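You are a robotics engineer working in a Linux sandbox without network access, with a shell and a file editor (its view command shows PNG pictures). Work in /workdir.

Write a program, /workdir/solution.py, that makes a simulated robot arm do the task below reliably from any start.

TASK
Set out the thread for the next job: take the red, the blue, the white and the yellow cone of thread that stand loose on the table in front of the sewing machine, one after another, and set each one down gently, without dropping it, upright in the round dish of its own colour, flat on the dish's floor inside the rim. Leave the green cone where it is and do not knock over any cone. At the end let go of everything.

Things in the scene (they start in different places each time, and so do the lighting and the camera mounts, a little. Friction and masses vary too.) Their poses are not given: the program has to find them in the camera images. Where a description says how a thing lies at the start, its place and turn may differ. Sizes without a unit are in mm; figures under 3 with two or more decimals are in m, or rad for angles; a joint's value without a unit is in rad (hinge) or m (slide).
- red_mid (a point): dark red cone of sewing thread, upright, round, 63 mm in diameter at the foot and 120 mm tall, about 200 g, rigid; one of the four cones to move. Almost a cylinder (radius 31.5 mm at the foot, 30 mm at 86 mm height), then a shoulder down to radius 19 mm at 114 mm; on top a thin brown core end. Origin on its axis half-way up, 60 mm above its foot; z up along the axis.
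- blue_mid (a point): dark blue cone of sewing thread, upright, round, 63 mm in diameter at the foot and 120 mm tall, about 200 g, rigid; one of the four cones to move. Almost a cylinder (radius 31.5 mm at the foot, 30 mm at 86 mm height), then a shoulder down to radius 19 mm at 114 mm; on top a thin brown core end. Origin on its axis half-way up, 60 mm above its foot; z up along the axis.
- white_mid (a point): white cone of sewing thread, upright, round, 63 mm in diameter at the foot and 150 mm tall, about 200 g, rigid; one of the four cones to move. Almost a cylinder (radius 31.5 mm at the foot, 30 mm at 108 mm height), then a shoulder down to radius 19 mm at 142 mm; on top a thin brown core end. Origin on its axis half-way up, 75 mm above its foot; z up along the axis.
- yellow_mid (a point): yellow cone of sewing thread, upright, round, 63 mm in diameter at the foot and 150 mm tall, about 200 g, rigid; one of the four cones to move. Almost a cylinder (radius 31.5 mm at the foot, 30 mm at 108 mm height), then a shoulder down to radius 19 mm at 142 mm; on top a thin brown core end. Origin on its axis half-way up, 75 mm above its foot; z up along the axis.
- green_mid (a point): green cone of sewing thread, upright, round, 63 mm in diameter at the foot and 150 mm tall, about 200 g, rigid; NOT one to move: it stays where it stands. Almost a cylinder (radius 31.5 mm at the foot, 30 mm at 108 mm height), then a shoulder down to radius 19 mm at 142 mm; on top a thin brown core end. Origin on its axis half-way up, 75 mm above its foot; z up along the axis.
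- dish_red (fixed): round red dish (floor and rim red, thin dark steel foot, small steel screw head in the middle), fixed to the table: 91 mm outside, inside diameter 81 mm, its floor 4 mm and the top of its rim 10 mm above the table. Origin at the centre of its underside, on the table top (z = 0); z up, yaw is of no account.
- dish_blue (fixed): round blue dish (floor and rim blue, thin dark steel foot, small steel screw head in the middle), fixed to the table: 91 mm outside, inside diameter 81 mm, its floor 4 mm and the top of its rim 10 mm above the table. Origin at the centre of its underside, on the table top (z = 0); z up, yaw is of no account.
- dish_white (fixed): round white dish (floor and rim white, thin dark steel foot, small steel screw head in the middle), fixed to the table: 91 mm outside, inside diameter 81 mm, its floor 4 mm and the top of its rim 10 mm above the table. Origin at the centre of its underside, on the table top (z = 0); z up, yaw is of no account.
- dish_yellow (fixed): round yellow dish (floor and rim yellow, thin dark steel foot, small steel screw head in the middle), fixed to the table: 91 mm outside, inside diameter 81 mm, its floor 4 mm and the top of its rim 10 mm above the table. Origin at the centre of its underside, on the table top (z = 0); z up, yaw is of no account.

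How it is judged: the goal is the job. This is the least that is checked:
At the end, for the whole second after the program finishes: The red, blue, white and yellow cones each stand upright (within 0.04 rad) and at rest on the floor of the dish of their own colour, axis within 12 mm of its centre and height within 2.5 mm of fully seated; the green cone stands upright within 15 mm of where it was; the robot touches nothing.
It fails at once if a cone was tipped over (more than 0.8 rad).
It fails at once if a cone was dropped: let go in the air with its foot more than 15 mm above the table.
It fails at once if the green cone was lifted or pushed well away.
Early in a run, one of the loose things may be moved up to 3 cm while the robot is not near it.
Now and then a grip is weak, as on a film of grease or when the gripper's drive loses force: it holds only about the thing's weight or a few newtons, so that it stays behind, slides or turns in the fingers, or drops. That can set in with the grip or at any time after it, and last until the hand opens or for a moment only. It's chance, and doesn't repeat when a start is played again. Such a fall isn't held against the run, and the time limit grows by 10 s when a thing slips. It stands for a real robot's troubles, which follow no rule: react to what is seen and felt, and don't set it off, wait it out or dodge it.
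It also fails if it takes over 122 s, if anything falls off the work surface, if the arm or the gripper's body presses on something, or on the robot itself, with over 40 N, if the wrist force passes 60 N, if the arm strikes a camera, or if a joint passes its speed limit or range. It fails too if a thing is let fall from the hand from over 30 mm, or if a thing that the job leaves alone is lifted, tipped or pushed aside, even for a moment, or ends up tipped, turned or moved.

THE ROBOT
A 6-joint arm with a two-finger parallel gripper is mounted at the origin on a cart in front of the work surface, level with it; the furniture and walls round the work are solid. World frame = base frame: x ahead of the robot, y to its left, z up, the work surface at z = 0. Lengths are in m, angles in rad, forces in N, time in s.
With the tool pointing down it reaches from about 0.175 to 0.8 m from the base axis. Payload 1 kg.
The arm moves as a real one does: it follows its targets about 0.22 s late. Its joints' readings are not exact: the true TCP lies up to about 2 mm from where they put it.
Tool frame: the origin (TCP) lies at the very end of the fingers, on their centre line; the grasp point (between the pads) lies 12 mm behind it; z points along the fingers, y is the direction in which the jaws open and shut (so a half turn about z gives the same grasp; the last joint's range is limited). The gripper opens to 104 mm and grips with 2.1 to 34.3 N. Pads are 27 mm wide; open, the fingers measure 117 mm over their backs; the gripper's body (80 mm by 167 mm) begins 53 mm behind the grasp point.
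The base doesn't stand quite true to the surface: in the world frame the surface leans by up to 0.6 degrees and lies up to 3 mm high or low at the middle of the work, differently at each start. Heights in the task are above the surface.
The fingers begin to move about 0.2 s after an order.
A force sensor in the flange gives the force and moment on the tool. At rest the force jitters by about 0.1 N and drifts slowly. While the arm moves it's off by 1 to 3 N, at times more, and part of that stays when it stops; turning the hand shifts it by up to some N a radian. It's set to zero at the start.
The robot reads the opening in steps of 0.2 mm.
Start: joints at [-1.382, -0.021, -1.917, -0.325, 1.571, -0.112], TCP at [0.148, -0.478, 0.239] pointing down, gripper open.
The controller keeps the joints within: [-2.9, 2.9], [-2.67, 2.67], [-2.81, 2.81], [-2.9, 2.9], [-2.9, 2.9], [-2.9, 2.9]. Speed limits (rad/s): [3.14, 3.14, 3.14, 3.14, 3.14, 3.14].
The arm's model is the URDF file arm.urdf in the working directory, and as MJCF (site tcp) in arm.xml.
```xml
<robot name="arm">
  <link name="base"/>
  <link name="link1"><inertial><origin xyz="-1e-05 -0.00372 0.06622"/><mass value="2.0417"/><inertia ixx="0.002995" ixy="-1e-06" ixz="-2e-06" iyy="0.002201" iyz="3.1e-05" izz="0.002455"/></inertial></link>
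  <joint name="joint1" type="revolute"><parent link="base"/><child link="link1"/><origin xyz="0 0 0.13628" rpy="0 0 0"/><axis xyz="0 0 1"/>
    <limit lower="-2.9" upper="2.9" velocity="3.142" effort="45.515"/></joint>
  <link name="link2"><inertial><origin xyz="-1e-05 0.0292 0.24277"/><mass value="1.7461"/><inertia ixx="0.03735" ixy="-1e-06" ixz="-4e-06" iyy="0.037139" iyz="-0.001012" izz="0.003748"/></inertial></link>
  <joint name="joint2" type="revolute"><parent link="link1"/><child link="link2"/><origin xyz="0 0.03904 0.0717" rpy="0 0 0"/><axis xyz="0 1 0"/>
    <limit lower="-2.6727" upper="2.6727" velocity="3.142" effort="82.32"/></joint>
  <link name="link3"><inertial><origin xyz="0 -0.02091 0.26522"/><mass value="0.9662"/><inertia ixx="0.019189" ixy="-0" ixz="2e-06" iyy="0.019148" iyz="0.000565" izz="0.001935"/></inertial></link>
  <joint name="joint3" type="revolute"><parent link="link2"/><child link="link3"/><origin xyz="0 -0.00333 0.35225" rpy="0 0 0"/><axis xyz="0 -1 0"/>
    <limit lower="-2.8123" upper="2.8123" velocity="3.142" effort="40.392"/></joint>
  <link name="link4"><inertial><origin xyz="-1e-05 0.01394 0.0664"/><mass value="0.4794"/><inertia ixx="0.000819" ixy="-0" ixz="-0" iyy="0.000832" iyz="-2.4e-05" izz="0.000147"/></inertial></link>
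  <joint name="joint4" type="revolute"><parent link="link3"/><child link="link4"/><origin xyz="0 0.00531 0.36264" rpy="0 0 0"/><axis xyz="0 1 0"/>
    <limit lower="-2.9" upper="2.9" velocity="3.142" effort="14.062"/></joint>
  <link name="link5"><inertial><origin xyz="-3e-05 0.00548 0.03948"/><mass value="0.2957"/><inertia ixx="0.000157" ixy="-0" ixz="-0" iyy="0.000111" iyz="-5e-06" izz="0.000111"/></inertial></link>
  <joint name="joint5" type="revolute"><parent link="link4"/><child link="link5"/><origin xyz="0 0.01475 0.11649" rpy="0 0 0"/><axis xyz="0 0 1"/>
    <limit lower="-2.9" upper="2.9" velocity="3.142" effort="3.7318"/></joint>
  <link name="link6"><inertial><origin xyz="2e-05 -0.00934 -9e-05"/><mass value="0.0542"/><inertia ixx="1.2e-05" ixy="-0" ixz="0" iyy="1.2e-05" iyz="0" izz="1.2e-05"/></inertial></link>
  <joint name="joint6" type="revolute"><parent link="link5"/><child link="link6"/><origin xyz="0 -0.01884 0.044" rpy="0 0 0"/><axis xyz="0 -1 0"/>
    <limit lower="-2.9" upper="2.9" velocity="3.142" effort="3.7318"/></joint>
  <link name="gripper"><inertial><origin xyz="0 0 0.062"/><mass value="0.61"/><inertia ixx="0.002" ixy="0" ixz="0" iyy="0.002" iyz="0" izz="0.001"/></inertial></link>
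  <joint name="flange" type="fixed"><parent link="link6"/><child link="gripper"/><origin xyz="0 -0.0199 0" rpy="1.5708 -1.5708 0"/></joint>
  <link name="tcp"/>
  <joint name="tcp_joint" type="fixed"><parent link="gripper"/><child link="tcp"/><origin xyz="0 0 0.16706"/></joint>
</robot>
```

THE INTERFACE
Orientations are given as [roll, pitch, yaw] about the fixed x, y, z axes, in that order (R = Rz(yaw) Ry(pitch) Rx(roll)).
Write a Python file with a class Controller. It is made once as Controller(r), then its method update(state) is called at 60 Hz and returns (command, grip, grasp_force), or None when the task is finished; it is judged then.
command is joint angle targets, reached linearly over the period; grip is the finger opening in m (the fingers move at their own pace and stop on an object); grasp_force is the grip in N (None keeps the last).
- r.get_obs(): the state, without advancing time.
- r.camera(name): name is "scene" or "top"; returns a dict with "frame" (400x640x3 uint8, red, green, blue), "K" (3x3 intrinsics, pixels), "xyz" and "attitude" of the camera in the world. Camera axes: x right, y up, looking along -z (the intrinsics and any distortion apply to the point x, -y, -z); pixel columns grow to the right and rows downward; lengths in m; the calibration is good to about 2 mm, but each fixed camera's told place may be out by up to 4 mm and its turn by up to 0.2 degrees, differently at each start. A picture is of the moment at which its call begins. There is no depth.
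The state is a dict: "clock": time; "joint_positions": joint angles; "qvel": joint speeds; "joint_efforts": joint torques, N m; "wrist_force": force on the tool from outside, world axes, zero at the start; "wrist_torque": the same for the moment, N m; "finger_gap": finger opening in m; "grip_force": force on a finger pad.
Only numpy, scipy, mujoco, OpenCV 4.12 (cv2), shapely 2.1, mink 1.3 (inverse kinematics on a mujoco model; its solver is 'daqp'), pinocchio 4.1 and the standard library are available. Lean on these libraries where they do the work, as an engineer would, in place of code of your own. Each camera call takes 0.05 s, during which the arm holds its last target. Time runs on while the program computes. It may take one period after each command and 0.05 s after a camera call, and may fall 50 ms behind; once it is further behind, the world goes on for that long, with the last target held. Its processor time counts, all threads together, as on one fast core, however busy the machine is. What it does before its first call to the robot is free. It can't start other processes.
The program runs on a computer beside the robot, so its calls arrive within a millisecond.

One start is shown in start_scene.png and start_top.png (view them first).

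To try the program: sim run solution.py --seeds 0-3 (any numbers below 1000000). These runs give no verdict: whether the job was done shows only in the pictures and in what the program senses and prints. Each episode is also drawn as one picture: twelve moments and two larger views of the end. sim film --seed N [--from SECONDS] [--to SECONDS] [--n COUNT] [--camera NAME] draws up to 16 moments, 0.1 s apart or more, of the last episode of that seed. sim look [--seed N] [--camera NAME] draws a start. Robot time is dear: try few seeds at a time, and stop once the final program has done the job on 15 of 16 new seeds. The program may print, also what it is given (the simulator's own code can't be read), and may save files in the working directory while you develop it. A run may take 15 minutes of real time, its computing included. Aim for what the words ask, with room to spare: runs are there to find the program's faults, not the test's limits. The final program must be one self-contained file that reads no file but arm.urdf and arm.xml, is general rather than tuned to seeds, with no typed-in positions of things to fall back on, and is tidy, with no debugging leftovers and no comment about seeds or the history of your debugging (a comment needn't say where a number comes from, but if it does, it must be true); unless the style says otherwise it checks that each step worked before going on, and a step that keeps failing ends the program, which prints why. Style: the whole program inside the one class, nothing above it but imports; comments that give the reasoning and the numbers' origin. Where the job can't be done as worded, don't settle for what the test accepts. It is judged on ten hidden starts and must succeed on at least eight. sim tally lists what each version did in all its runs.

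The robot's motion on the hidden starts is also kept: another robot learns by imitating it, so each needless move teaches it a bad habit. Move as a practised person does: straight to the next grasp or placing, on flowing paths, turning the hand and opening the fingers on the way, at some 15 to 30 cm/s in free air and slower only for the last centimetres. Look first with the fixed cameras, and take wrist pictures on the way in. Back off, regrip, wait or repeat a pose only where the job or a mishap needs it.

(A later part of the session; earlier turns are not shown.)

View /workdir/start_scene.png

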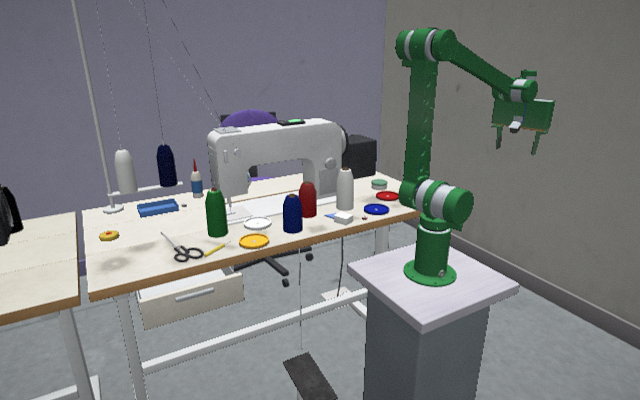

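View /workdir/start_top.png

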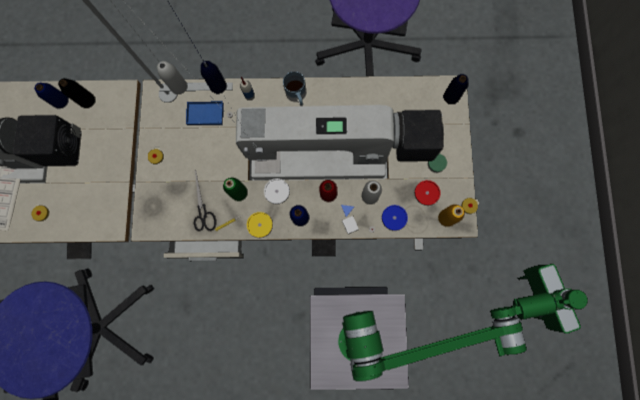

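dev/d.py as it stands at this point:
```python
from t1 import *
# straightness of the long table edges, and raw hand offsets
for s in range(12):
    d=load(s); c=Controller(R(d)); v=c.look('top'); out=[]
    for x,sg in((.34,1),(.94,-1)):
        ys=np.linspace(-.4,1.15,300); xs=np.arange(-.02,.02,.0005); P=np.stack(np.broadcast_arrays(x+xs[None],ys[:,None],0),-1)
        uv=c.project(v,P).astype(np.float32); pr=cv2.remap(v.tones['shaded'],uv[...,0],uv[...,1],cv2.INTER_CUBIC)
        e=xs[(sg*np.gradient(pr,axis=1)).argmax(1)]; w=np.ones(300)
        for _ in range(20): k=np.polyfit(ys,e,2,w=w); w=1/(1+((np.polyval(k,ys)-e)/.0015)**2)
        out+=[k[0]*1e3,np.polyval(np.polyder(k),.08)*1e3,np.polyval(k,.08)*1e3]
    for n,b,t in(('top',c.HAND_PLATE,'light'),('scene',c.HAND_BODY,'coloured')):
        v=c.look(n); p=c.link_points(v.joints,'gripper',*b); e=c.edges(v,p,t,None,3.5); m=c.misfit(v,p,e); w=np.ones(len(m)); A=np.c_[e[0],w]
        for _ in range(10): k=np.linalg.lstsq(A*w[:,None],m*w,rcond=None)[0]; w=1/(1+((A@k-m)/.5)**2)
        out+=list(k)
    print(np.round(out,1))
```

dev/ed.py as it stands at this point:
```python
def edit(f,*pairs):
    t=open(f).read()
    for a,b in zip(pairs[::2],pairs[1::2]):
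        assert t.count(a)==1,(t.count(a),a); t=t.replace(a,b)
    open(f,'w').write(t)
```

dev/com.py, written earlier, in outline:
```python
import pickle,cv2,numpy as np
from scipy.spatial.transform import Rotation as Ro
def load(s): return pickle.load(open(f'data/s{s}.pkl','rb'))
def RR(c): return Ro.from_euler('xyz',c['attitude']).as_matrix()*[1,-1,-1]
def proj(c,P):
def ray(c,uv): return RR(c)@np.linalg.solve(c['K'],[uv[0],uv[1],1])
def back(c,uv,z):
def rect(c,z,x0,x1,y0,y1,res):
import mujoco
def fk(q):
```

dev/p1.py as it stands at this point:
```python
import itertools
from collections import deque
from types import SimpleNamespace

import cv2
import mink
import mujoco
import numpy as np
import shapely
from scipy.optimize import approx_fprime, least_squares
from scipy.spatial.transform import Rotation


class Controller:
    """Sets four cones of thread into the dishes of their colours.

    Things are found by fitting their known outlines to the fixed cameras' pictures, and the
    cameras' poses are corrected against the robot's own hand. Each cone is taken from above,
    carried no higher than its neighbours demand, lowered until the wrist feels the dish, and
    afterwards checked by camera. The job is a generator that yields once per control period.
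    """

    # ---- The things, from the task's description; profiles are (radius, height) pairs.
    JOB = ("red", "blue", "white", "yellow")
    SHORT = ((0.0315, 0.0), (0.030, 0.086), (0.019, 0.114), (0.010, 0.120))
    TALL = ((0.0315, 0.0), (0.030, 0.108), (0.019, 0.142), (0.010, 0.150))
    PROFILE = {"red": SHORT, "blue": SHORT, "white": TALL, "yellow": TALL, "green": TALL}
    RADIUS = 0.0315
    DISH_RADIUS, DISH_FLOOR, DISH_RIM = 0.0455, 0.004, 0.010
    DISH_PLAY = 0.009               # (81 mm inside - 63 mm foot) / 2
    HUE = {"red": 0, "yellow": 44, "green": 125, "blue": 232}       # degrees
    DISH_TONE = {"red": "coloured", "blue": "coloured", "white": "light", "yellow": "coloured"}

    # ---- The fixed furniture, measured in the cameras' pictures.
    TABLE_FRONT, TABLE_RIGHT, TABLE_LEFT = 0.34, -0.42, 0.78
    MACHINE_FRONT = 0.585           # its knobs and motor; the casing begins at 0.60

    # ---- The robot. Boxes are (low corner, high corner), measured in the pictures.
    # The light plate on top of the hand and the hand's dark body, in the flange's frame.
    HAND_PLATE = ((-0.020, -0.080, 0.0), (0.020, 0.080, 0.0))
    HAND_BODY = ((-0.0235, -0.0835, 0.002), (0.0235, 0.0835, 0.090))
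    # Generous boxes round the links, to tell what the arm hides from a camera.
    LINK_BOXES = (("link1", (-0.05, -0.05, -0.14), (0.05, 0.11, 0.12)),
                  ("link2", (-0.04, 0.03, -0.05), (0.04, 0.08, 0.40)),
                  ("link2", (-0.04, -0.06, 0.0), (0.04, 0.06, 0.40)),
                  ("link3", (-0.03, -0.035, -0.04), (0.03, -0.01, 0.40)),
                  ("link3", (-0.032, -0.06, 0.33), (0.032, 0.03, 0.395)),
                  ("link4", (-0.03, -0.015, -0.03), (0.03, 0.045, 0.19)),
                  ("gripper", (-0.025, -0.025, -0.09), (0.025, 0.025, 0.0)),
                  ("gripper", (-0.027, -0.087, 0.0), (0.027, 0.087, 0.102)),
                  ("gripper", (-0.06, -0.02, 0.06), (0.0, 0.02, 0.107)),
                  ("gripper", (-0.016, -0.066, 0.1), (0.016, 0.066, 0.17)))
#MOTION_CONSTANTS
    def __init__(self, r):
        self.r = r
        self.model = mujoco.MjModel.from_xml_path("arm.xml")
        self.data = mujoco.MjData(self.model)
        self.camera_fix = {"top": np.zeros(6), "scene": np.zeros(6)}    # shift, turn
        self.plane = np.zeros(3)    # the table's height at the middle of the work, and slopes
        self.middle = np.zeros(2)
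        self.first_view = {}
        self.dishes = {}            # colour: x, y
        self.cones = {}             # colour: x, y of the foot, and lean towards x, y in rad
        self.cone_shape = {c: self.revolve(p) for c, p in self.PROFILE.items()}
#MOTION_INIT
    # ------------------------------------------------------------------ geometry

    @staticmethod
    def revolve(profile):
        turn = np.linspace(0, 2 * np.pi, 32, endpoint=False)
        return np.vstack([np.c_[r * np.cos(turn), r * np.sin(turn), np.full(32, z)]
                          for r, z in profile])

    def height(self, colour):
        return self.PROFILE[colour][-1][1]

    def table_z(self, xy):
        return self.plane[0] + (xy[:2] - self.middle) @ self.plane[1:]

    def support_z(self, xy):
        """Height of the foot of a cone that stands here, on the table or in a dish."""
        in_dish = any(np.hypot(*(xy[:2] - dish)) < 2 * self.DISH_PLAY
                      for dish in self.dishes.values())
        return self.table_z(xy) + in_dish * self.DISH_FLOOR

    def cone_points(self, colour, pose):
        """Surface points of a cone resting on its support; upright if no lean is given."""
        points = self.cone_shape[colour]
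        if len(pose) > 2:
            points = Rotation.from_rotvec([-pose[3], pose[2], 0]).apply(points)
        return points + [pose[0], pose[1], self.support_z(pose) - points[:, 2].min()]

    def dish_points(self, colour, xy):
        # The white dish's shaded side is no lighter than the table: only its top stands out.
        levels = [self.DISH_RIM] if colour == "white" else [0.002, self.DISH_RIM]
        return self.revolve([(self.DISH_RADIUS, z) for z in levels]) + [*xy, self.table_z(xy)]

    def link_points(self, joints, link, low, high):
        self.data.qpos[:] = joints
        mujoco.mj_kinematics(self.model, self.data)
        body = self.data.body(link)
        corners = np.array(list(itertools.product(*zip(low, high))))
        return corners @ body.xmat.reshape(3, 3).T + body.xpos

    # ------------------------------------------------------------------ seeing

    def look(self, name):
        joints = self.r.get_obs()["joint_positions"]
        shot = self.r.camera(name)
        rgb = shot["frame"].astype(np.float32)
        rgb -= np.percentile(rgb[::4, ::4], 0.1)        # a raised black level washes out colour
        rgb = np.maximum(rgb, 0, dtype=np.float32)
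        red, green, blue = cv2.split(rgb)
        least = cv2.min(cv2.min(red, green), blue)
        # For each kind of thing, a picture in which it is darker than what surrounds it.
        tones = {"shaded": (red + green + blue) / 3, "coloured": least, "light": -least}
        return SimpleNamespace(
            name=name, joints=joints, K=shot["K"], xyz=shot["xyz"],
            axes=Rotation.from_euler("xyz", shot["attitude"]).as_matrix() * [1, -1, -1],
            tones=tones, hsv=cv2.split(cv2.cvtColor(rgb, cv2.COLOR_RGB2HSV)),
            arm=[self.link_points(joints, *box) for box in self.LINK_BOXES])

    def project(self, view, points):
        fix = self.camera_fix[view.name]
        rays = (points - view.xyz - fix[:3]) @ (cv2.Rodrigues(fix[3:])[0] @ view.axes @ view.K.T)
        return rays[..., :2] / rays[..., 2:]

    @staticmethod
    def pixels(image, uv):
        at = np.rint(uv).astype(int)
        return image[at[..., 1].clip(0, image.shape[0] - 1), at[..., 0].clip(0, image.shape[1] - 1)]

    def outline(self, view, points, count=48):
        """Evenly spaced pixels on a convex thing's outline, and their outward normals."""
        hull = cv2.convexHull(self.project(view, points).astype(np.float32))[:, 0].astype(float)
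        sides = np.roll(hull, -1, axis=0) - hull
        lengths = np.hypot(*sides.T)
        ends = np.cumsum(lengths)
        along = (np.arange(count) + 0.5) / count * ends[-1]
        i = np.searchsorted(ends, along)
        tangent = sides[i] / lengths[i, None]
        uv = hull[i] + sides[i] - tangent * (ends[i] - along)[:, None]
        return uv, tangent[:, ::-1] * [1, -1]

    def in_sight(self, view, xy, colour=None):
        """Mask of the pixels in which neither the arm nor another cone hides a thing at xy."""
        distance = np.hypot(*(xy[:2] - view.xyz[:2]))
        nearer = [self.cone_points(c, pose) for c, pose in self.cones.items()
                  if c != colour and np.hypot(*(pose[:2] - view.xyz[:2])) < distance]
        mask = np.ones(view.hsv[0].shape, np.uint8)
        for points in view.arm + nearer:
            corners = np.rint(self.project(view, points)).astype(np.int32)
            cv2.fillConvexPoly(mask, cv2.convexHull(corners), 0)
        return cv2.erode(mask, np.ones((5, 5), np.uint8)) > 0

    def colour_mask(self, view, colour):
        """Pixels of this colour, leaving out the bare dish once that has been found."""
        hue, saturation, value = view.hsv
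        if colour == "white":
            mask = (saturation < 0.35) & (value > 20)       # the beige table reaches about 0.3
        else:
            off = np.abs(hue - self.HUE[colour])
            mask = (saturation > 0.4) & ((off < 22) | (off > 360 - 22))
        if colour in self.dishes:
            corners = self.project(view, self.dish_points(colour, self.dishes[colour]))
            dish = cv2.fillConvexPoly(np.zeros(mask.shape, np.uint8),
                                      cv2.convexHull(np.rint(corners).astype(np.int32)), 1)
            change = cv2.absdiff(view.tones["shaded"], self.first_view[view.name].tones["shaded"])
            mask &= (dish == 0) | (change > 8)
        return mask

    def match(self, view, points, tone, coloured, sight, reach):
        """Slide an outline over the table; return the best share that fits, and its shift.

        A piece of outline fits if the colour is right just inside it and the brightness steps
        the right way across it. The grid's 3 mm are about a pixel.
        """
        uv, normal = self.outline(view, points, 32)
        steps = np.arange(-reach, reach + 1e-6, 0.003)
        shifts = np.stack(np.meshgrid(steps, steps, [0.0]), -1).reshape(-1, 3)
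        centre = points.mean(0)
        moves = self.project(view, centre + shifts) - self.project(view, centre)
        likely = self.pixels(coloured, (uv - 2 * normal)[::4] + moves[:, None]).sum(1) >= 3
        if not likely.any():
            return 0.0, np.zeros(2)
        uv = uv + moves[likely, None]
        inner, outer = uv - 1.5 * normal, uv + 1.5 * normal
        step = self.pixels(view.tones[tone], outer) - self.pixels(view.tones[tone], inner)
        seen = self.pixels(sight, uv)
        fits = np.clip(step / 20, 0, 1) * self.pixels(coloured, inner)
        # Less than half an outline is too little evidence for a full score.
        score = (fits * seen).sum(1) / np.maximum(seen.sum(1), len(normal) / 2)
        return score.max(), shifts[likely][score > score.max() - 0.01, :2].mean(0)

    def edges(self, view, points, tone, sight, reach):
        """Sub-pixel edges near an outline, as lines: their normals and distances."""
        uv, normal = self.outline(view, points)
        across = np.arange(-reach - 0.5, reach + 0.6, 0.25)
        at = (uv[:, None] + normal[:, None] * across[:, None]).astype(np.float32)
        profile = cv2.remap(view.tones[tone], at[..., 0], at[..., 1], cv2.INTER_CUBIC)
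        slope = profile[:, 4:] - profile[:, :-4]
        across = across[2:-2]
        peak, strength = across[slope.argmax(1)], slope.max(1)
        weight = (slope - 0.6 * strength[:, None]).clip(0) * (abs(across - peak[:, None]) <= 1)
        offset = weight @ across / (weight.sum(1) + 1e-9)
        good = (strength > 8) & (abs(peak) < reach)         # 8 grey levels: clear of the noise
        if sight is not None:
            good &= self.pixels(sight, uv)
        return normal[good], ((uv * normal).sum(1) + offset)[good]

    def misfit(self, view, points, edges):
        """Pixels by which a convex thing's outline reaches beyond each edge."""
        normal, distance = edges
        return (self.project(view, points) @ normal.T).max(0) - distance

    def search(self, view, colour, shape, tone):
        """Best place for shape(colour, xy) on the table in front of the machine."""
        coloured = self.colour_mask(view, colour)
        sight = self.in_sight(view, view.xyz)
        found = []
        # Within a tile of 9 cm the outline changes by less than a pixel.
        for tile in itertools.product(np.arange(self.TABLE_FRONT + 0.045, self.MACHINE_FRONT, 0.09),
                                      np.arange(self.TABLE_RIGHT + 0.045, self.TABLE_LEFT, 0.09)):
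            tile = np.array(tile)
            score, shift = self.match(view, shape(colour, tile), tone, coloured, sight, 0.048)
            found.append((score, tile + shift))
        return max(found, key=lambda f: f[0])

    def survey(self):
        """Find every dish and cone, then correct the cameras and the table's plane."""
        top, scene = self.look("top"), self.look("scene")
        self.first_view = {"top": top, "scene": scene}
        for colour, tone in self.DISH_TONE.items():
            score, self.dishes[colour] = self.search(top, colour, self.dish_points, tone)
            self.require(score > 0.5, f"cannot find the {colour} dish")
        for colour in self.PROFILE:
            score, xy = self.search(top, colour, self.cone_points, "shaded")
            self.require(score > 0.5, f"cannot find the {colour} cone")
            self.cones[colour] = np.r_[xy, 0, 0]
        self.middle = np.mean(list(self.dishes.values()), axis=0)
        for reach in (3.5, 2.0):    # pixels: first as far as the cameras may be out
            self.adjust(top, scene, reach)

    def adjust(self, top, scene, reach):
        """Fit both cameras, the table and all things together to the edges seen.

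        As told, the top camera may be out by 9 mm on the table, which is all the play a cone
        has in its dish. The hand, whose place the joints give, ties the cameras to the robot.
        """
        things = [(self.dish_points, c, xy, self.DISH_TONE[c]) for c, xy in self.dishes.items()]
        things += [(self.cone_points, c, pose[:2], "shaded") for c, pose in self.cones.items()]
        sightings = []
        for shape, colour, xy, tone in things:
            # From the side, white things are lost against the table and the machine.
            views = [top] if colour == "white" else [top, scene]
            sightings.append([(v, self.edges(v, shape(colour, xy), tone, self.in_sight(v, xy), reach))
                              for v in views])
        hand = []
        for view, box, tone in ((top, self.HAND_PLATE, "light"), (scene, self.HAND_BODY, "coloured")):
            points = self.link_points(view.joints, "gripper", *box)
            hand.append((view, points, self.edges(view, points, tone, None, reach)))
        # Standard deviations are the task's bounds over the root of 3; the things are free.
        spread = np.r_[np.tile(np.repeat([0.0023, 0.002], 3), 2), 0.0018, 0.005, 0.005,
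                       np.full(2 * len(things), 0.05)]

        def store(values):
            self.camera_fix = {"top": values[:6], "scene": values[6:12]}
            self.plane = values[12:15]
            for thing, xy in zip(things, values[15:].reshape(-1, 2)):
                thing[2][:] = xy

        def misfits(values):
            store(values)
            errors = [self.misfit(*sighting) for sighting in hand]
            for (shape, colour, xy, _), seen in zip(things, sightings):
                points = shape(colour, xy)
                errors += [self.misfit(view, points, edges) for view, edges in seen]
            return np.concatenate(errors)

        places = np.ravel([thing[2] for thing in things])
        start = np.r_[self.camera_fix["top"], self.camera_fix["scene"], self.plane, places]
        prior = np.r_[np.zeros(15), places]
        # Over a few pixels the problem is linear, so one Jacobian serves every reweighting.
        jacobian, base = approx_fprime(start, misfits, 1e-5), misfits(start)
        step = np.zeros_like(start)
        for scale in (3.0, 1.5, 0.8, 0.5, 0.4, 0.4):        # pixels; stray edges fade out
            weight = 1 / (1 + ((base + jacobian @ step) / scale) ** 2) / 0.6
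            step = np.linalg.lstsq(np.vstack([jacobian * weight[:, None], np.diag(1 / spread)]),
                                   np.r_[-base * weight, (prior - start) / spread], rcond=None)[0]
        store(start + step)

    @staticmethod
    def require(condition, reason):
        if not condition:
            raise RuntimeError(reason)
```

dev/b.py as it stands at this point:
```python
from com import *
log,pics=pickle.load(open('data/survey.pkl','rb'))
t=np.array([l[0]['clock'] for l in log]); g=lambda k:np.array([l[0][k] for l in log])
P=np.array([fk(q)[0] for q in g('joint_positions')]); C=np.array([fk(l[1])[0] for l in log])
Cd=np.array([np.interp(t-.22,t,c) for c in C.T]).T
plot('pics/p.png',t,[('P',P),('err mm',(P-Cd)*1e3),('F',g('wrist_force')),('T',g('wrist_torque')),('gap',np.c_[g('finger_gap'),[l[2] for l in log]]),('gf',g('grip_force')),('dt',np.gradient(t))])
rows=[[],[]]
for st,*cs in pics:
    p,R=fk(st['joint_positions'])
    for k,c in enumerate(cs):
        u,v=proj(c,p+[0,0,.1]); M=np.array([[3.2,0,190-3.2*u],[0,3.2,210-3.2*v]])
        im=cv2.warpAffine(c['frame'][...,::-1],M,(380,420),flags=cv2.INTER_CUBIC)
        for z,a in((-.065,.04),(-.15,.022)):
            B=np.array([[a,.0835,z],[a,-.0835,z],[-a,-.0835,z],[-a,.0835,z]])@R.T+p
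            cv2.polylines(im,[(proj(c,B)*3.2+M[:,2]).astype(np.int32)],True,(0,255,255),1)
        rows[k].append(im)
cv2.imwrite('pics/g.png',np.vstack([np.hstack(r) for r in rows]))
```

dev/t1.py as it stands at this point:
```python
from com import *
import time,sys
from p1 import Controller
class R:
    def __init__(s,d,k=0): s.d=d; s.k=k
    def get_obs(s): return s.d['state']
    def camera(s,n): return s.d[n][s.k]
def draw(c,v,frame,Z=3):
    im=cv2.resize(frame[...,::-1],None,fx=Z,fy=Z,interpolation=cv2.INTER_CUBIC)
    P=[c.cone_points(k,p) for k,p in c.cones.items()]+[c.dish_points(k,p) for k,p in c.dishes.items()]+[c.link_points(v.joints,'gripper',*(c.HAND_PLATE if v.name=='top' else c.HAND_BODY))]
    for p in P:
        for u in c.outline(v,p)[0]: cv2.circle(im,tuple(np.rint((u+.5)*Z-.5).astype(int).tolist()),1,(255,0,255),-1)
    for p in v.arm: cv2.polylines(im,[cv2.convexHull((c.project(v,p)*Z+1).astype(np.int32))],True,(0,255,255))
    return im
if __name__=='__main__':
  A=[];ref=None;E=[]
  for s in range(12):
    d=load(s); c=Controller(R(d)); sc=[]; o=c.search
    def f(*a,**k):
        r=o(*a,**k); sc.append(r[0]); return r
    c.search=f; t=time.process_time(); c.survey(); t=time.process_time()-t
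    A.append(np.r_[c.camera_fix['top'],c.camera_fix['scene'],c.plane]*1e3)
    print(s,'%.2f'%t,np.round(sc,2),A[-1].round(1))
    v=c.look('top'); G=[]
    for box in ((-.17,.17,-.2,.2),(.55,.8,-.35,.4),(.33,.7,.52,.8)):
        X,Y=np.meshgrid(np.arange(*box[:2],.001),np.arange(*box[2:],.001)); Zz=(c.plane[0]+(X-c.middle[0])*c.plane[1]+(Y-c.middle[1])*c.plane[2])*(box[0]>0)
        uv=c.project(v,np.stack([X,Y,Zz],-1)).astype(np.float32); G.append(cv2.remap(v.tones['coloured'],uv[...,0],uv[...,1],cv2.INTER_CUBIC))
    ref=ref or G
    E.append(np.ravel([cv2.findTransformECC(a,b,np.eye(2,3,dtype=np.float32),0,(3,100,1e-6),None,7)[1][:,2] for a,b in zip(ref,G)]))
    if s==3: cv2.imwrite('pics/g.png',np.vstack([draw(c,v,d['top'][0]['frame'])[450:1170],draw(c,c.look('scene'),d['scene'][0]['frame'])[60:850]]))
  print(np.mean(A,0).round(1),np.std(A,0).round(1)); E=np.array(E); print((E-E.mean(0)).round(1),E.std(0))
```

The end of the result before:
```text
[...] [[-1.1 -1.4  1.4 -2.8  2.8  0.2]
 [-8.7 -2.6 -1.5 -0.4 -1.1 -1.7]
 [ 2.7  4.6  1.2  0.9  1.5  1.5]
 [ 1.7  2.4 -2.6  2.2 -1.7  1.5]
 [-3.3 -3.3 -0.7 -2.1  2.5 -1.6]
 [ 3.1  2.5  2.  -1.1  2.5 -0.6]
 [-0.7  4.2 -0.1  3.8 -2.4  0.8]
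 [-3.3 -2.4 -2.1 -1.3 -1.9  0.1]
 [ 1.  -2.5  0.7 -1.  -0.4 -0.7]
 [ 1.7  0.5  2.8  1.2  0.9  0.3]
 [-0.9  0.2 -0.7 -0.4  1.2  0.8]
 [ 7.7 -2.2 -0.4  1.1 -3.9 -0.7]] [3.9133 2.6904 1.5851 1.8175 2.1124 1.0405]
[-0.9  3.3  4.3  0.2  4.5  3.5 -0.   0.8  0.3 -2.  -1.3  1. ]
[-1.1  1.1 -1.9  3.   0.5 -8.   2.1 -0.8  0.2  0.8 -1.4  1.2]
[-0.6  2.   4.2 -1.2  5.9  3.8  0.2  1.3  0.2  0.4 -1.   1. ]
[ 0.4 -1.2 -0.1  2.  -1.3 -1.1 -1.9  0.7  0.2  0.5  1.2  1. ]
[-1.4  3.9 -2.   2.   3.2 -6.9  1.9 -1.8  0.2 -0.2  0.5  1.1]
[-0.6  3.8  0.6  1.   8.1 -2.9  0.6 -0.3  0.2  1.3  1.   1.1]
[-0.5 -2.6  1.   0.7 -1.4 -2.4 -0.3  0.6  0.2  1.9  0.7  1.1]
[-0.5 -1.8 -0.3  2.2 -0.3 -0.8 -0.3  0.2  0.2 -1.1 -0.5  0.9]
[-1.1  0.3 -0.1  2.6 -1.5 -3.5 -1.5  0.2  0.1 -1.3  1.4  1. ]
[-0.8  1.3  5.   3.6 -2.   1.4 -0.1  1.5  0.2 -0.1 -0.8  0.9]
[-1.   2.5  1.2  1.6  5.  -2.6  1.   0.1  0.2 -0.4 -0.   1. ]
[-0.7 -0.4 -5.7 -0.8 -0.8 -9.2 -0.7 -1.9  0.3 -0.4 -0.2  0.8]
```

```bash
cd /workdir; cat > dev/d.py <<'E'
from t1 import *
from scipy.optimize import least_squares
S=[]
for s in range(12):
    d=load(s); c=Controller(R(d)); v=c.look('scene'); S.append((c,v,c.edges(v,c.link_points(v.joints,'gripper',*c.HAND_BODY),'coloured',None,3.5)))
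def f(x):
    r=[]
    for (c,v,e),o in zip(S,x[3:].reshape(-1,2)):
        r.append(c.misfit(v,c.link_points(v.joints,'gripper',(-.02,-x[0]/1e3,x[1]/1e3),(.02,x[0]/1e3,x[2]/1e3)),e)-e[0]@o)
    return np.r_[np.concatenate(r),x[3:]*.1]
r=least_squares(f,np.r_[83,2,88,np.zeros(24)],loss='cauchy',f_scale=.5); print(r.x, np.median(abs(r.fun)))
print(np.c_[S[0][2][0],r.fun[:len(S[0][2][0])]].round(1).T)
E
python dev/d.py
```

```text
[81.9201  5.387  87.3454 -1.9566 -1.1479  0.8477 -1.3238  0.3959 -0.9421  0.5645  1.2931 -0.2159  0.6288  1.3702  1.1355  2.0197  0.8444 -1.057  -0.2677
 -1.2779  1.3714 -0.0702 -0.702  -0.4106  0.0607 -0.3742 -0.0899] 0.33033841803388975
[[ 1.   1.   1.   1.   1.   1.   1.   1.   0.4 -0.1 -0.1 -0.1 -0.1 -0.1 -0.1 -0.1 -0.1 -0.1 -0.1 -0.1 -0.1 -0.1 -1.  -1.  -1.  -1.  -1.  -1.  -1.  -1.   0.
   0.   0.   0.   0.   0.   0.   0.   0.   0. ]
 [ 0.2  0.2  0.2  0.2  0.2  0.2  0.2  0.2  0.9  1.   1.   1.   1.   1.   1.   1.   1.   1.   1.   1.   1.   1.  -0.1 -0.1 -0.1 -0.1 -0.1 -0.1 -0.1 -0.1 -1.
  -1.  -1.  -1.  -1.  -1.  -1.  -1.  -1.  -1. ]
 [-0.2  0.2 -0.4  0.2 -0.6 -0.1  0.1  0.3 -2.2 -2.3  2.5 -0.  -0.3  0.3  0.  -0.7 -2.9  1.6  1.2  0.3 -2.5 -2.7  0.1 -0.2  0.3  0.  -0.4  0.2 -0.2 -0.9 -1.7
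   0.9 -4.4 -1.5  0.2  0.2  0.1 -0.1 -0.2 -0.5]]
```

```bash
cd /workdir; cat > dev/e3.py <<'E'
from ed import edit
import shutil; shutil.copy('dev/p1.py','solution.py')
edit('solution.py',
'((-0.020, -0.080, 0.0), (0.020, 0.080, 0.0))','((-0.0195, -0.0795, 0.0), (0.0195, 0.0795, 0.0))',
'((-0.0235, -0.0835, 0.002), (0.0235, 0.0835, 0.090))','((-0.020, -0.082, 0.005), (0.020, 0.082, 0.087))',
'#MOTION_CONSTANTS\n','''    # The hand from above, for keeping clear: x from, x to, half length along the jaws, and the
    # underside's height over the TCP. Body (as specified), the bracket on its side, fingers.
    HAND_PARTS = ((-0.040, 0.040, 0.0835, 0.065), (-0.060, 0.0, 0.018, 0.060),
                  (-0.014, 0.014, 0.058, 0.0))

    # ---- The way of working.
    PERIOD = 1 / 60
    LAG = 0.22                      # the arm follows its targets this late
    BLEND = 30                      # periods over which a path is averaged to round its corners
    SPEED, TURN_SPEED = 0.28, 1.3   # in free air
    NEAR_SPEED = 0.08               # for the last centimetres
    TOUCH_SPEED = 0.010             # with the lag, a stop on contact comes about 2.5 mm late
    SIDE_ROOM, HEAD_ROOM = 0.022, 0.030     # kept from cones; rounding takes up to 15 mm of it
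    CARRY_HEIGHT = 0.045            # of the foot, over dish rims and the small things lying about
    GRASP_DEPTH = 0.058             # fingertips below a cone's top: the palm is 7 mm further
    OPEN, SHUT = 0.090, 0.050       # 15 mm free on each side of a cone; 10 mm less than a cone
    GRIP_FORCE = 20.0               # ten times a cone's weight
    TRIES = 4

''',
'#MOTION_INIT\n','''        self.ik = mink.Configuration(self.model)
        self.ik_task = mink.FrameTask("tcp", "site", position_cost=1.0, orientation_cost=0.3)
        # A hand pose is x, y, z, yaw; at yaw 0 the jaws run along the table's edge.
        self.path = deque()                         # poses still to come, one per period
        self.recent = deque(maxlen=self.BLEND)      # poses past; the target is their average
        self.weights = np.hanning(self.BLEND + 2)[1:-1] / np.hanning(self.BLEND + 2).sum()
        self.stride = 1                             # poses to advance in this period
        self.opening = self.OPEN
        self.held = None                            # colour of the cone in the hand
        self.unchecked = set()                      # cones handled and not seen since
        self.lift_forces = deque(maxlen=30)
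        self.state = self.hand = None
        self.job = self.work()

    def update(self, state):
        self.state = state
        self.hand = self.hand_pose(state["joint_positions"])
        self.lift_forces.append(state["wrist_force"][2])
        if not self.recent:
            self.ik.update(state["joint_positions"])
            self.hold(self.hand)
        try:
            next(self.job)
        except StopIteration:
            print("All four cones stand in their dishes.")
            return None
        except RuntimeError as reason:
            print(f"Stopped: {reason}.")
            return None
        for _ in range(self.stride):
            self.recent.append(self.path.popleft() if self.path else self.recent[-1])
        self.stride = 1
        return self.solve(self.ik, self.weights @ self.recent, 2), self.opening, self.GRIP_FORCE

    @staticmethod
    def require(condition, reason):
        if not condition:
            raise RuntimeError(reason)

    # ------------------------------------------------------------------ the job

    def work(self):
        self.survey()
        tries = dict.fromkeys(self.JOB, 0)
        while True:
            todo = [colour for colour in self.JOB if not self.seated(colour)]
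            if not todo and not self.unchecked:
                return
            if not todo:
                yield from self.inspect(min(self.unchecked))
                continue
            colour = self.next_cone(todo)
            tries[colour] += 1
            self.require(tries[colour] <= self.TRIES,
                         f"the {colour} cone is not in its dish after {self.TRIES} tries")
            if not ((yield from self.pick(colour)) and (yield from self.place(colour))):
                yield from self.inspect(colour)

    def seated(self, colour):
        pose = self.cones[colour]
        off_centre = np.hypot(*(pose[:2] - self.dishes[colour]))
        return off_centre < self.DISH_PLAY + 0.001 and not pose[2:].any()

    def pick(self, colour):
        """Go to a cone, looking once more on the way, and close the fingers on it."""
        grasp, descent = self.plan_reach(colour)
        for _ in range(self.last_sight(colour, len(self.path) - descent)):
            yield
        before = dict(self.cones)
        yield from self.glance(colour)
        if max(np.hypot(*(self.cones[c] - before[c])[:2]) for c in before) > 0.003:
            grasp, descent = self.plan_reach(colour)
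        while not self.arrived():
            if not self.path and self.push() > 8.0:
                print(f"The hand met something on its way down to the {colour} cone.")
                self.hold(self.hand)
                return False
            yield
        # The fingers lag as much as the arm, so they start as it settles. Closing them
        # gradually lets an off-centre cone slide to the middle rather than be struck.
        for self.opening in np.linspace(self.OPEN, self.SHUT, 26):
            yield
        self.align(self.look("top"))
        yield from self.wait(0.6, lambda: self.state["grip_force"] > 0.8 * self.GRIP_FORCE)
        if abs(self.state["finger_gap"] - 0.0605) > 0.003:      # the cone's width at the pads
            print(f"The fingers did not close properly on the {colour} cone.")
            yield from self.release()
            return False
        self.held = colour
        self.unchecked.add(colour)
        return True

    def place(self, colour):
        """Carry the cone to its dish, lower it until the dish bears it, and let go."""
        grasp, gap = self.recent[-1], self.state["finger_gap"]
        stood, dish = self.cones.pop(colour), self.dishes[colour]
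        hang = grasp[2] - self.support_z(stood)
        seat = np.r_[dish, self.support_z(dish) + hang, 0]
        yaws, cost = self.yaw_costs(seat, self.cones)
        seat[3] = yaws[np.argmin(cost + self.turn_cost(yaws - grasp[3]))]
        # The jaws centre the cone between them, but not across the pads.
        across = (stood[:2] - grasp[:2]) @ self.heading(grasp[3])
        seat[:2] -= across * self.heading(seat[3])
        self.go([self.raised(grasp, 0.03)], self.NEAR_SPEED)
        self.go(self.route(self.raised(grasp, self.CARRY_HEIGHT),
                           self.raised(seat, self.CARRY_HEIGHT), hang))
        self.go([self.raised(seat, 0.025)])
        self.go([self.raised(seat, 0.005)], self.NEAR_SPEED)
        self.go([self.raised(seat, -0.008)], self.TOUCH_SPEED)
        while not (self.hand[2] < seat[2] + 0.03 and self.push() > 3.0):
            if self.state["finger_gap"] < gap - 0.003:
                print(f"The {colour} cone slipped out of the fingers.")
                self.path.clear()
                self.cones[colour] = np.r_[self.hand[:2], 0, 0]
                yield from self.release()
                return False
            self.require(not self.arrived(), f"felt no dish under the {colour} cone")
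            yield
        self.hold(np.r_[seat[:2], self.hand[2], seat[3]])
        yield from self.wait(0.1)
        self.cones[colour] = np.r_[dish, 0, 0]
        yield from self.release()
        return True

    def release(self):
        self.opening, self.held = self.OPEN, None
        yield
        yield from self.glance()
        yield from self.wait(1.0, lambda: self.state["finger_gap"] > 0.066)
        self.require(self.state["finger_gap"] > 0.066, "the fingers do not open")

    def inspect(self, colour):
        """Draw the hand back just far enough to see a cone, and find where it stands."""
        start = self.recent[-1]
        level = max(start[2], self.table_z(start) + self.TALL[-1][1] + self.HEAD_ROOM)
        for distance, bearing in itertools.product((0.12, 0.16, 0.20, 0.25, 0.32),
                                                   np.radians([180, 150, -150, 120, -120, 90, -90])):
            aside = np.r_[start[:2] + distance * self.heading(bearing), level, start[3]]
            if aside[0] > 0.26 and self.would_see(aside, colour):
                break
        self.go(self.route(start, aside))
        while not self.arrived():
            yield
        yield from self.wait(self.LAG)
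        self.unchecked.add(colour)
        yield from self.glance(colour)
        if colour in self.unchecked:
            view = self.look("top")
            score, xy = self.search(view, colour, self.cone_points, "shaded")
            self.cones[colour] = np.r_[xy, 0, 0]
            self.require(self.track(view, colour), f"cannot see the {colour} cone standing anywhere")

    # ------------------------------------------------------------------ planning

    def grasp_pose(self, colour, xy):
        return np.r_[xy[:2], self.support_z(xy) + self.height(colour) - self.GRASP_DEPTH, 0]

    def next_cone(self, todo):
        """First cone of the order with the least travel, climbing and crowding."""
        @functools.cache
        def best(last, left):
            if not left:
                return 0.0, None
            here = self.dishes[last] if last else self.recent[-1][:2]
            options = []
            for colour in left:
                others = {c: np.r_[self.dishes[c], 0, 0] if c in todo and c not in left else pose
                          for c, pose in self.cones.items() if c != colour}
                ends = self.cones[colour][:2], self.dishes[colour]
                line = shapely.LineString(ends)
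                climb = max(self.height(c) * (line.distance(shapely.Point(pose[:2])) < 0.05)
                            for c, pose in others.items())
                crowding = sum(self.yaw_costs(self.grasp_pose(colour, xy), others)[1].min()
                               for xy in ends)
                rest = best(colour, tuple(c for c in left if c != colour))[0]
                options.append((np.hypot(*(ends[0] - here)) + 2 * climb + crowding + rest, colour))
            return min(options)

        return best(None, tuple(todo))[1]

    def plan_reach(self, colour):
        """Lay the path to a grasp; return the grasp and the periods its descent takes."""
        start = self.recent[-1]
        others = {c: pose for c, pose in self.cones.items() if c != colour}
        grasp = self.grasp_pose(colour, self.cones[colour])
        yaws, at_cone = self.yaw_costs(grasp, others)
        _, at_dish = self.yaw_costs(self.grasp_pose(colour, self.dishes[colour]), others)
        onward = (at_dish + self.turn_cost(yaws - yaws[:, None])).min(1)
        grasp[3] = yaws[np.argmin(self.turn_cost(yaws - start[3]) + at_cone + onward)]
        self.path.clear()
        self.go(self.route(start, self.raised(grasp, self.GRASP_DEPTH + self.HEAD_ROOM)))
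        travel = len(self.path)
        self.go([self.raised(grasp, 0.012)], 2 * self.NEAR_SPEED)
        self.go([grasp], self.NEAR_SPEED)
        return grasp, len(self.path) - travel

    def gaps(self, xy, yaw, cones, hang=None):
        """For each cone and part of the hand or its load: the gap between them from above,
        and the TCP's height at which the part would just pass over the cone."""
        cos, sin = np.cos(yaw), np.sin(yaw)
        for colour, pose in cones.items():
            top = self.support_z(pose) + self.height(colour)
            dx, dy = pose[0] - xy[..., 0], pose[1] - xy[..., 1]
            u, v = dx * cos + dy * sin, abs(dy * cos - dx * sin)
            for back, front, half, underside in self.HAND_PARTS:
                yield np.hypot(u - u.clip(back, front), v - v.clip(0, half)) - self.RADIUS, top - underside
            if hang is not None:
                yield np.hypot(u, v) - 2 * self.RADIUS, top + hang

    def machine_gap(self, x, yaw):
        return self.MACHINE_FRONT - x - 0.025 * abs(np.cos(yaw)) - 0.0835 * abs(np.sin(yaw))

    def yaw_costs(self, pose, cones):
        """Yaws, and how crowded the hand would be at each, priced in metres of travel."""
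        yaws = np.radians(np.arange(-100, 101, 5))      # keeps the last joint well within range
        gaps = [gap for gap, over in self.gaps(pose[:2], yaws, cones) if pose[2] < over + 0.015]
        gaps.append(self.machine_gap(pose[0], yaws))
        return yaws, 0.3 * ((1 - np.array(gaps) / 0.025).clip(0) ** 2).sum(0) + 0.01 * yaws ** 2

    @staticmethod
    def turn_cost(angle):
        return 0.02 * abs(angle) + 0.01 * angle ** 2

    def route(self, start, goal, hang=None):
        """Poses along the best of a family of gentle curves, arched over what is in the way.

        hang is how far the foot of a carried cone is below the TCP.
        """
        s = np.linspace(0, 1, 61)
        poses = start + s[:, None] * (goal - start)
        side = (goal - start)[1::-1] * [1, -1]
        bows = np.array(list(itertools.product(np.linspace(-0.45, 0.45, 7), repeat=2)))
        xy = poses[:, :2] + (bows @ [3 * s * (1 - s) ** 2, 3 * s ** 2 * (1 - s)])[..., None] * side
        z = np.tile(poses[:, 2], (len(bows), 1))
        for gap, over in self.gaps(xy, poses[:, 3], self.cones, hang):
            z = np.maximum(z, (gap < self.SIDE_ROOM) * (over + self.HEAD_ROOM))
        # Stay off the machine, and keep a load over the table in case it should slip.
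        front = self.TABLE_FRONT + 0.05 if hang else min(start[0], goal[0], self.TABLE_FRONT)
        trespass = np.maximum(0.01 - self.machine_gap(xy[..., 0], poses[:, 3]), front - xy[..., 0])
        length = np.linalg.norm(np.diff(xy, axis=1), axis=2).sum(1)
        best = np.argmin(length + 2 * z.max(1) + 50 * trespass.clip(0).max(1))
        # The arch is a string drawn taut over the heights needed.
        hull = shapely.MultiPoint(np.r_[np.c_[s, z[best]], [[0.5, -1]]]).convex_hull
        arch = np.unique(shapely.get_coordinates(hull), axis=0)
        poses[:, :2], poses[:, 2] = xy[best], np.interp(s, *arch[arch[:, 1] > -1].T)
        return [*poses, goal]

    def would_see(self, pose, colour):
        """Whether the top camera would see a cone clear of the arm with the hand at pose."""
        joints = self.solve(mink.Configuration(self.model, self.ik.q), pose, 5)
        view = self.first_view["top"]
        outlines = [shapely.multipoints(self.project(view, self.link_points(joints, *box)))
                    for box in self.LINK_BOXES]
        cone = shapely.multipoints(self.outline(view, self.cone_points(colour, self.cones[colour]), 16)[0])
        return shapely.distance(shapely.convex_hull(outlines), cone).min() > 3

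    def last_sight(self, colour, periods):
        """Latest of the coming periods in which the arm will not yet hide the cone."""
        poses = np.array([self.recent[0]] * self.BLEND + [*self.recent, *self.path])
        for period in range(periods - 10, 0, -8):
            first = period + self.BLEND - round(self.LAG / self.PERIOD)
            if self.would_see(self.weights @ poses[first:first + self.BLEND], colour):
                return period
        return 0

    # ------------------------------------------------------------------ moving and feeling

    def go(self, poses, speed=SPEED):
        """Add a stretch through the poses to the path."""
        poses = np.array([self.path[-1] if self.path else self.recent[-1], *poses])
        steps = np.diff(poses, axis=0)
        times = np.r_[0, np.cumsum(np.maximum(np.linalg.norm(steps[:, :3], axis=1) / speed,
                                              abs(steps[:, 3:]).max(1) / self.TURN_SPEED))]
        moments = np.linspace(0, times[-1], int(times[-1] / self.PERIOD) + 2)[1:]
        self.path.extend(np.column_stack([np.interp(moments, times, axis) for axis in poses.T]))

    def hold(self, pose):
        self.path.clear()
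        self.recent.extend([pose] * self.BLEND)

    def arrived(self):
        return not self.path and np.allclose(self.recent[2], self.recent[-1])

    def wait(self, seconds, done=lambda: False):
        end = self.state["clock"] + seconds
        while self.state["clock"] < end and not done():
            yield

    def push(self):
        """Recent rise of the upward force on the hand; the sensor's zero is not to be trusted."""
        forces = np.array(self.lift_forces)
        return forces[-2:].min() - np.median(forces[:20])

    def solve(self, configuration, pose, rounds):
        turn = mink.SO3.from_rpy_radians(np.pi, 0.0, pose[3])
        self.ik_task.set_target(mink.SE3.from_rotation_and_translation(turn, pose[:3]))
        for _ in range(rounds):
            step = mink.solve_ik(configuration, [self.ik_task], 1.0, "daqp", damping=1e-6)
            configuration.integrate_inplace(step / max(1.0, 2 * abs(step).max()), 1.0)
        return configuration.q

    def hand_pose(self, joints):
        self.data.qpos[:] = joints
        mujoco.mj_kinematics(self.model, self.data)
        tcp = self.data.site("tcp")
        return np.r_[tcp.xpos, np.arctan2(tcp.xmat[1], -tcp.xmat[4])]

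''',
'''    @staticmethod
    def revolve''','''    @staticmethod
    def raised(pose, rise):
        return pose + [0, 0, rise, 0]

    @staticmethod
    def heading(angle):
        return np.array([np.cos(angle), np.sin(angle)])

    @staticmethod
    def revolve''',
'import itertools\n','import functools\nimport itertools\n',
'''        store(start + step)

    @staticmethod
    def require(condition, reason):
        if not condition:
            raise RuntimeError(reason)
''','''        store(start + step)

    def align(self, view):
        """Shift all that was seen so that the hand, now at the work, appears where it is."""
        plate = self.link_points(view.joints, "gripper", *self.HAND_PLATE)
        edges = self.edges(view, plate, "light", None, 2.5)
        fit = least_squares(lambda xy: self.misfit(view, plate + [*xy, 0], edges), np.zeros(2),
                            loss="cauchy", f_scale=0.4, x_scale=0.003, ftol=1e-3)
        normals = edges[0][abs(fit.fun) < 0.6]
        if np.linalg.eigvalsh(normals.T @ normals)[0] < 3:      # too few edges in one direction
            return
        for values in (*self.camera_fix.values(), *self.dishes.values(), *self.cones.values()):
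            values[:2] -= fit.x

    def glance(self, first=None):
        """Take a picture from above and update every cone that is in sight."""
        # A picture holds the target for three periods; running ahead keeps the pace even.
        self.stride = 3
        yield
        view = self.look("top")
        self.stride = 2
        for colour in sorted(self.cones, key=lambda c: c != first):
            self.track(view, colour)
            yield

    def track(self, view, colour):
        """Look for a cone within 4 cm of where it was last; return whether it was found."""
        pose = self.cones[colour]
        sight = self.in_sight(view, pose, colour)
        score, shift = self.match(view, self.cone_points(colour, pose), "shaded",
                                  self.colour_mask(view, colour), sight, 0.042)
        if score < 0.6:
            return False
        pose = pose + [*shift, 0, 0]
        edges = self.edges(view, self.cone_points(colour, pose), "shaded", sight, 2.5)

        def fit(start):
            return least_squares(lambda p: self.misfit(view, self.cone_points(colour, p), edges),
                                 start, loss="cauchy", f_scale=0.5, x_scale="jac", ftol=1e-3)

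        if len(edges[0]) < 30:      # of 48
            return False
        upright = fit(pose[:2])
        leaning = fit(pose)
        self.cones[colour] = leaning.x if np.hypot(*leaning.x[2:]) > 0.06 else np.r_[upright.x, 0, 0]
        self.unchecked.discard(colour)
        return True
''')
E
python dev/e3.py
cat > dev/wrap.txt <<'E'

import pickle, time
Base=Controller
class Controller(Base):
    def __init__(s,r):
        s.log=[]; s.pics=[]; s.notes=[]; outer=s
        class R:
            def get_obs(_): _.o=r.get_obs(); return _.o
            def camera(_,n):
                c=r.camera(n); outer.pics.append((n,_.o,c)); return c
        Base.__init__(s,R())
    def note(s,*a): s.notes.append(' '.join(['%.2f'%s.state['clock']]+[str(x) for x in a]))
    def survey(s):
        Base.survey(s); s.note('plane',(s.plane*1e3).round(1),{k:v[:2].round(3).tolist() for k,v in s.cones.items()},{k:v.round(3).tolist() for k,v in s.dishes.items()})
    def align(s,v):
        a=s.dishes['red'].copy(); Base.align(s,v); s.note('align',((s.dishes['red']-a)*1e3).round(1))
    def track(s,v,c,*k):
        a=s.cones[c].copy(); u=c in s.unchecked; ok=Base.track(s,v,c,*k); d=(s.cones[c]-a)*1e3
        if ok and (u or abs(d).max()>2): s.note('track',c,'CHECK' if u else 'MOVED',d.round(1))
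        return ok
    def hold(s,p):
        if s.held: s.note('hold',s.held,'dz',round((p[2]-s.grasp_pose(s.held,s.dishes[s.held])[2])*1e3,1),'yaw',round(p[3],2))
        Base.hold(s,p)
    def update(s,st):
        t=time.process_time(); out=Base.update(s,st)
        if out is not None: s.log.append((st,out,time.process_time()-t,s.held))
        else:
            n='data/r_%d.pkl'%time.time_ns(); pickle.dump((s.log,s.pics,s.notes),open(n,'wb')); print('\n'.join(s.notes)); print(n)
        return out
E
cat > dev/run.sh <<'E'
cat solution.py dev/wrap.txt $2 > dev/logged.py; sim run dev/logged.py --seeds $1 > dev/out.txt
python - <<'P'
import re,os
t=open('dev/out.txt').read(); print(re.sub(r' *data/r_\d+.pkl\n|\(forces smoothed.*limit\)|  printed:\n','',t)); open('dev/all.txt','a').write(t)
for b in re.split(r'\n(?=seed \d+:)',t):
    m=re.search(r'seed (\d+):.*?(data/r_\d+\.pkl)',b,re.S)
    if m: os.rename(m[2],f'data/run{m[1]}.pkl')
P
E
cat > dev/pl.py <<'E'
from com import *
import sys
log,pics,_=pickle.load(open(f'data/run{sys.argv[1]}.pkl','rb'))
if len(sys.argv)>2: log=[l for l in log if float(sys.argv[2])<l[0]['clock']<float(sys.argv[3])]
t=np.array([l[0]['clock'] for l in log]); g=lambda k:np.array([l[0][k] for l in log])
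P=np.array([fk(q)[0] for q in g('joint_positions')]); C=np.array([fk(l[1][0])[0] for l in log])
plot('pics/p.png',t,[('xy',P[:,:2]),('z',np.c_[P[:,2],C[:,2]]),('speed',np.linalg.norm(np.gradient(P,t,axis=0),axis=1)),('Fz',g('wrist_force')[:,2]),('gap',g('finger_gap').clip(.055,.064)),('gf',g('grip_force')),('dt,cpu',np.c_[np.r_[np.diff(t),0],[l[2] for l in log]].clip(0,.15))])
E
sed -i 's/^from p1 import/sys.path.insert(0,".");from solution import/' dev/t1.py; OMP_NUM_THREADS=1 python dev/t1.py | tail -13 | sed -n '1p;$p'; bash dev/run.sh 0
```

```text
[-0.1  0.2  1.4  0.2 -0.6 -1.1 -1.5  1.6  0.1 -0.1  0.1  0.3 -1.6  0.   2.1] [1.  1.  0.8 1.2 0.9 0.8 1.  0.8 1.2 1.4 0.9 1.4 1.2 1.5 3.5]
 [ 7.9 -1.9  0.1  1.3 -3.5 -0.1]] [3.8627 2.575  1.6574 1.6871 2.2729 0.9814]
seed 0: ran (32.76 s, 0.74 s of it while the program computed)
  peaks : {'wrist_N': 5.1, 'joint_speed': 0.5}
    The yellow cone slipped out of the fingers.
    All four cones stand in their dishes.
    0.00 plane [-0.6  0.2  4. ] {'red': [0.503, -0.186], 'blue': [0.513, 0.47], 'white': [0.401, 0.186], 'yellow': [0.451, 0.107], 'green': [0.394, -0.148]} {'red': [0.382, -0.304], 'blue': [0.416, 0.345], 'white': [0.501, -0.059], 'yellow': [0.504, 0.26]}
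    4.04 align [-1.3  0.6]
    6.67 hold red dz 0.0 yaw -0.44
    6.81 track blue MOVED [ 9.6 13.1  0.   0. ]
    9.01 track red CHECK [-0.1 -0.1  0.   0. ]
    10.56 align [-0.9 -0.2]
    12.84 track yellow CHECK [-0.5 -0.1  0.   0. ]
    14.97 align [ 0.1 -0.2]
    18.01 hold yellow dz 0.4 yaw 0.44
    21.02 align [-1.5 -0.2]
    23.68 hold blue dz 0.1 yaw -0.09
    23.93 track yellow CHECK [3.4 1.5 0.  0. ]
    26.49 align [ 0.8 -0.4]
    29.49 hold white dz -0.2 yaw -0.09
    29.74 track blue CHECK [-1.2  3.4  0.   0. ]
    31.32 track white CHECK [ 1.7 -0.9  0.   0. ]
seed 0 drawn, picture: /workdir/pics/film_14_0.png
1 run
```

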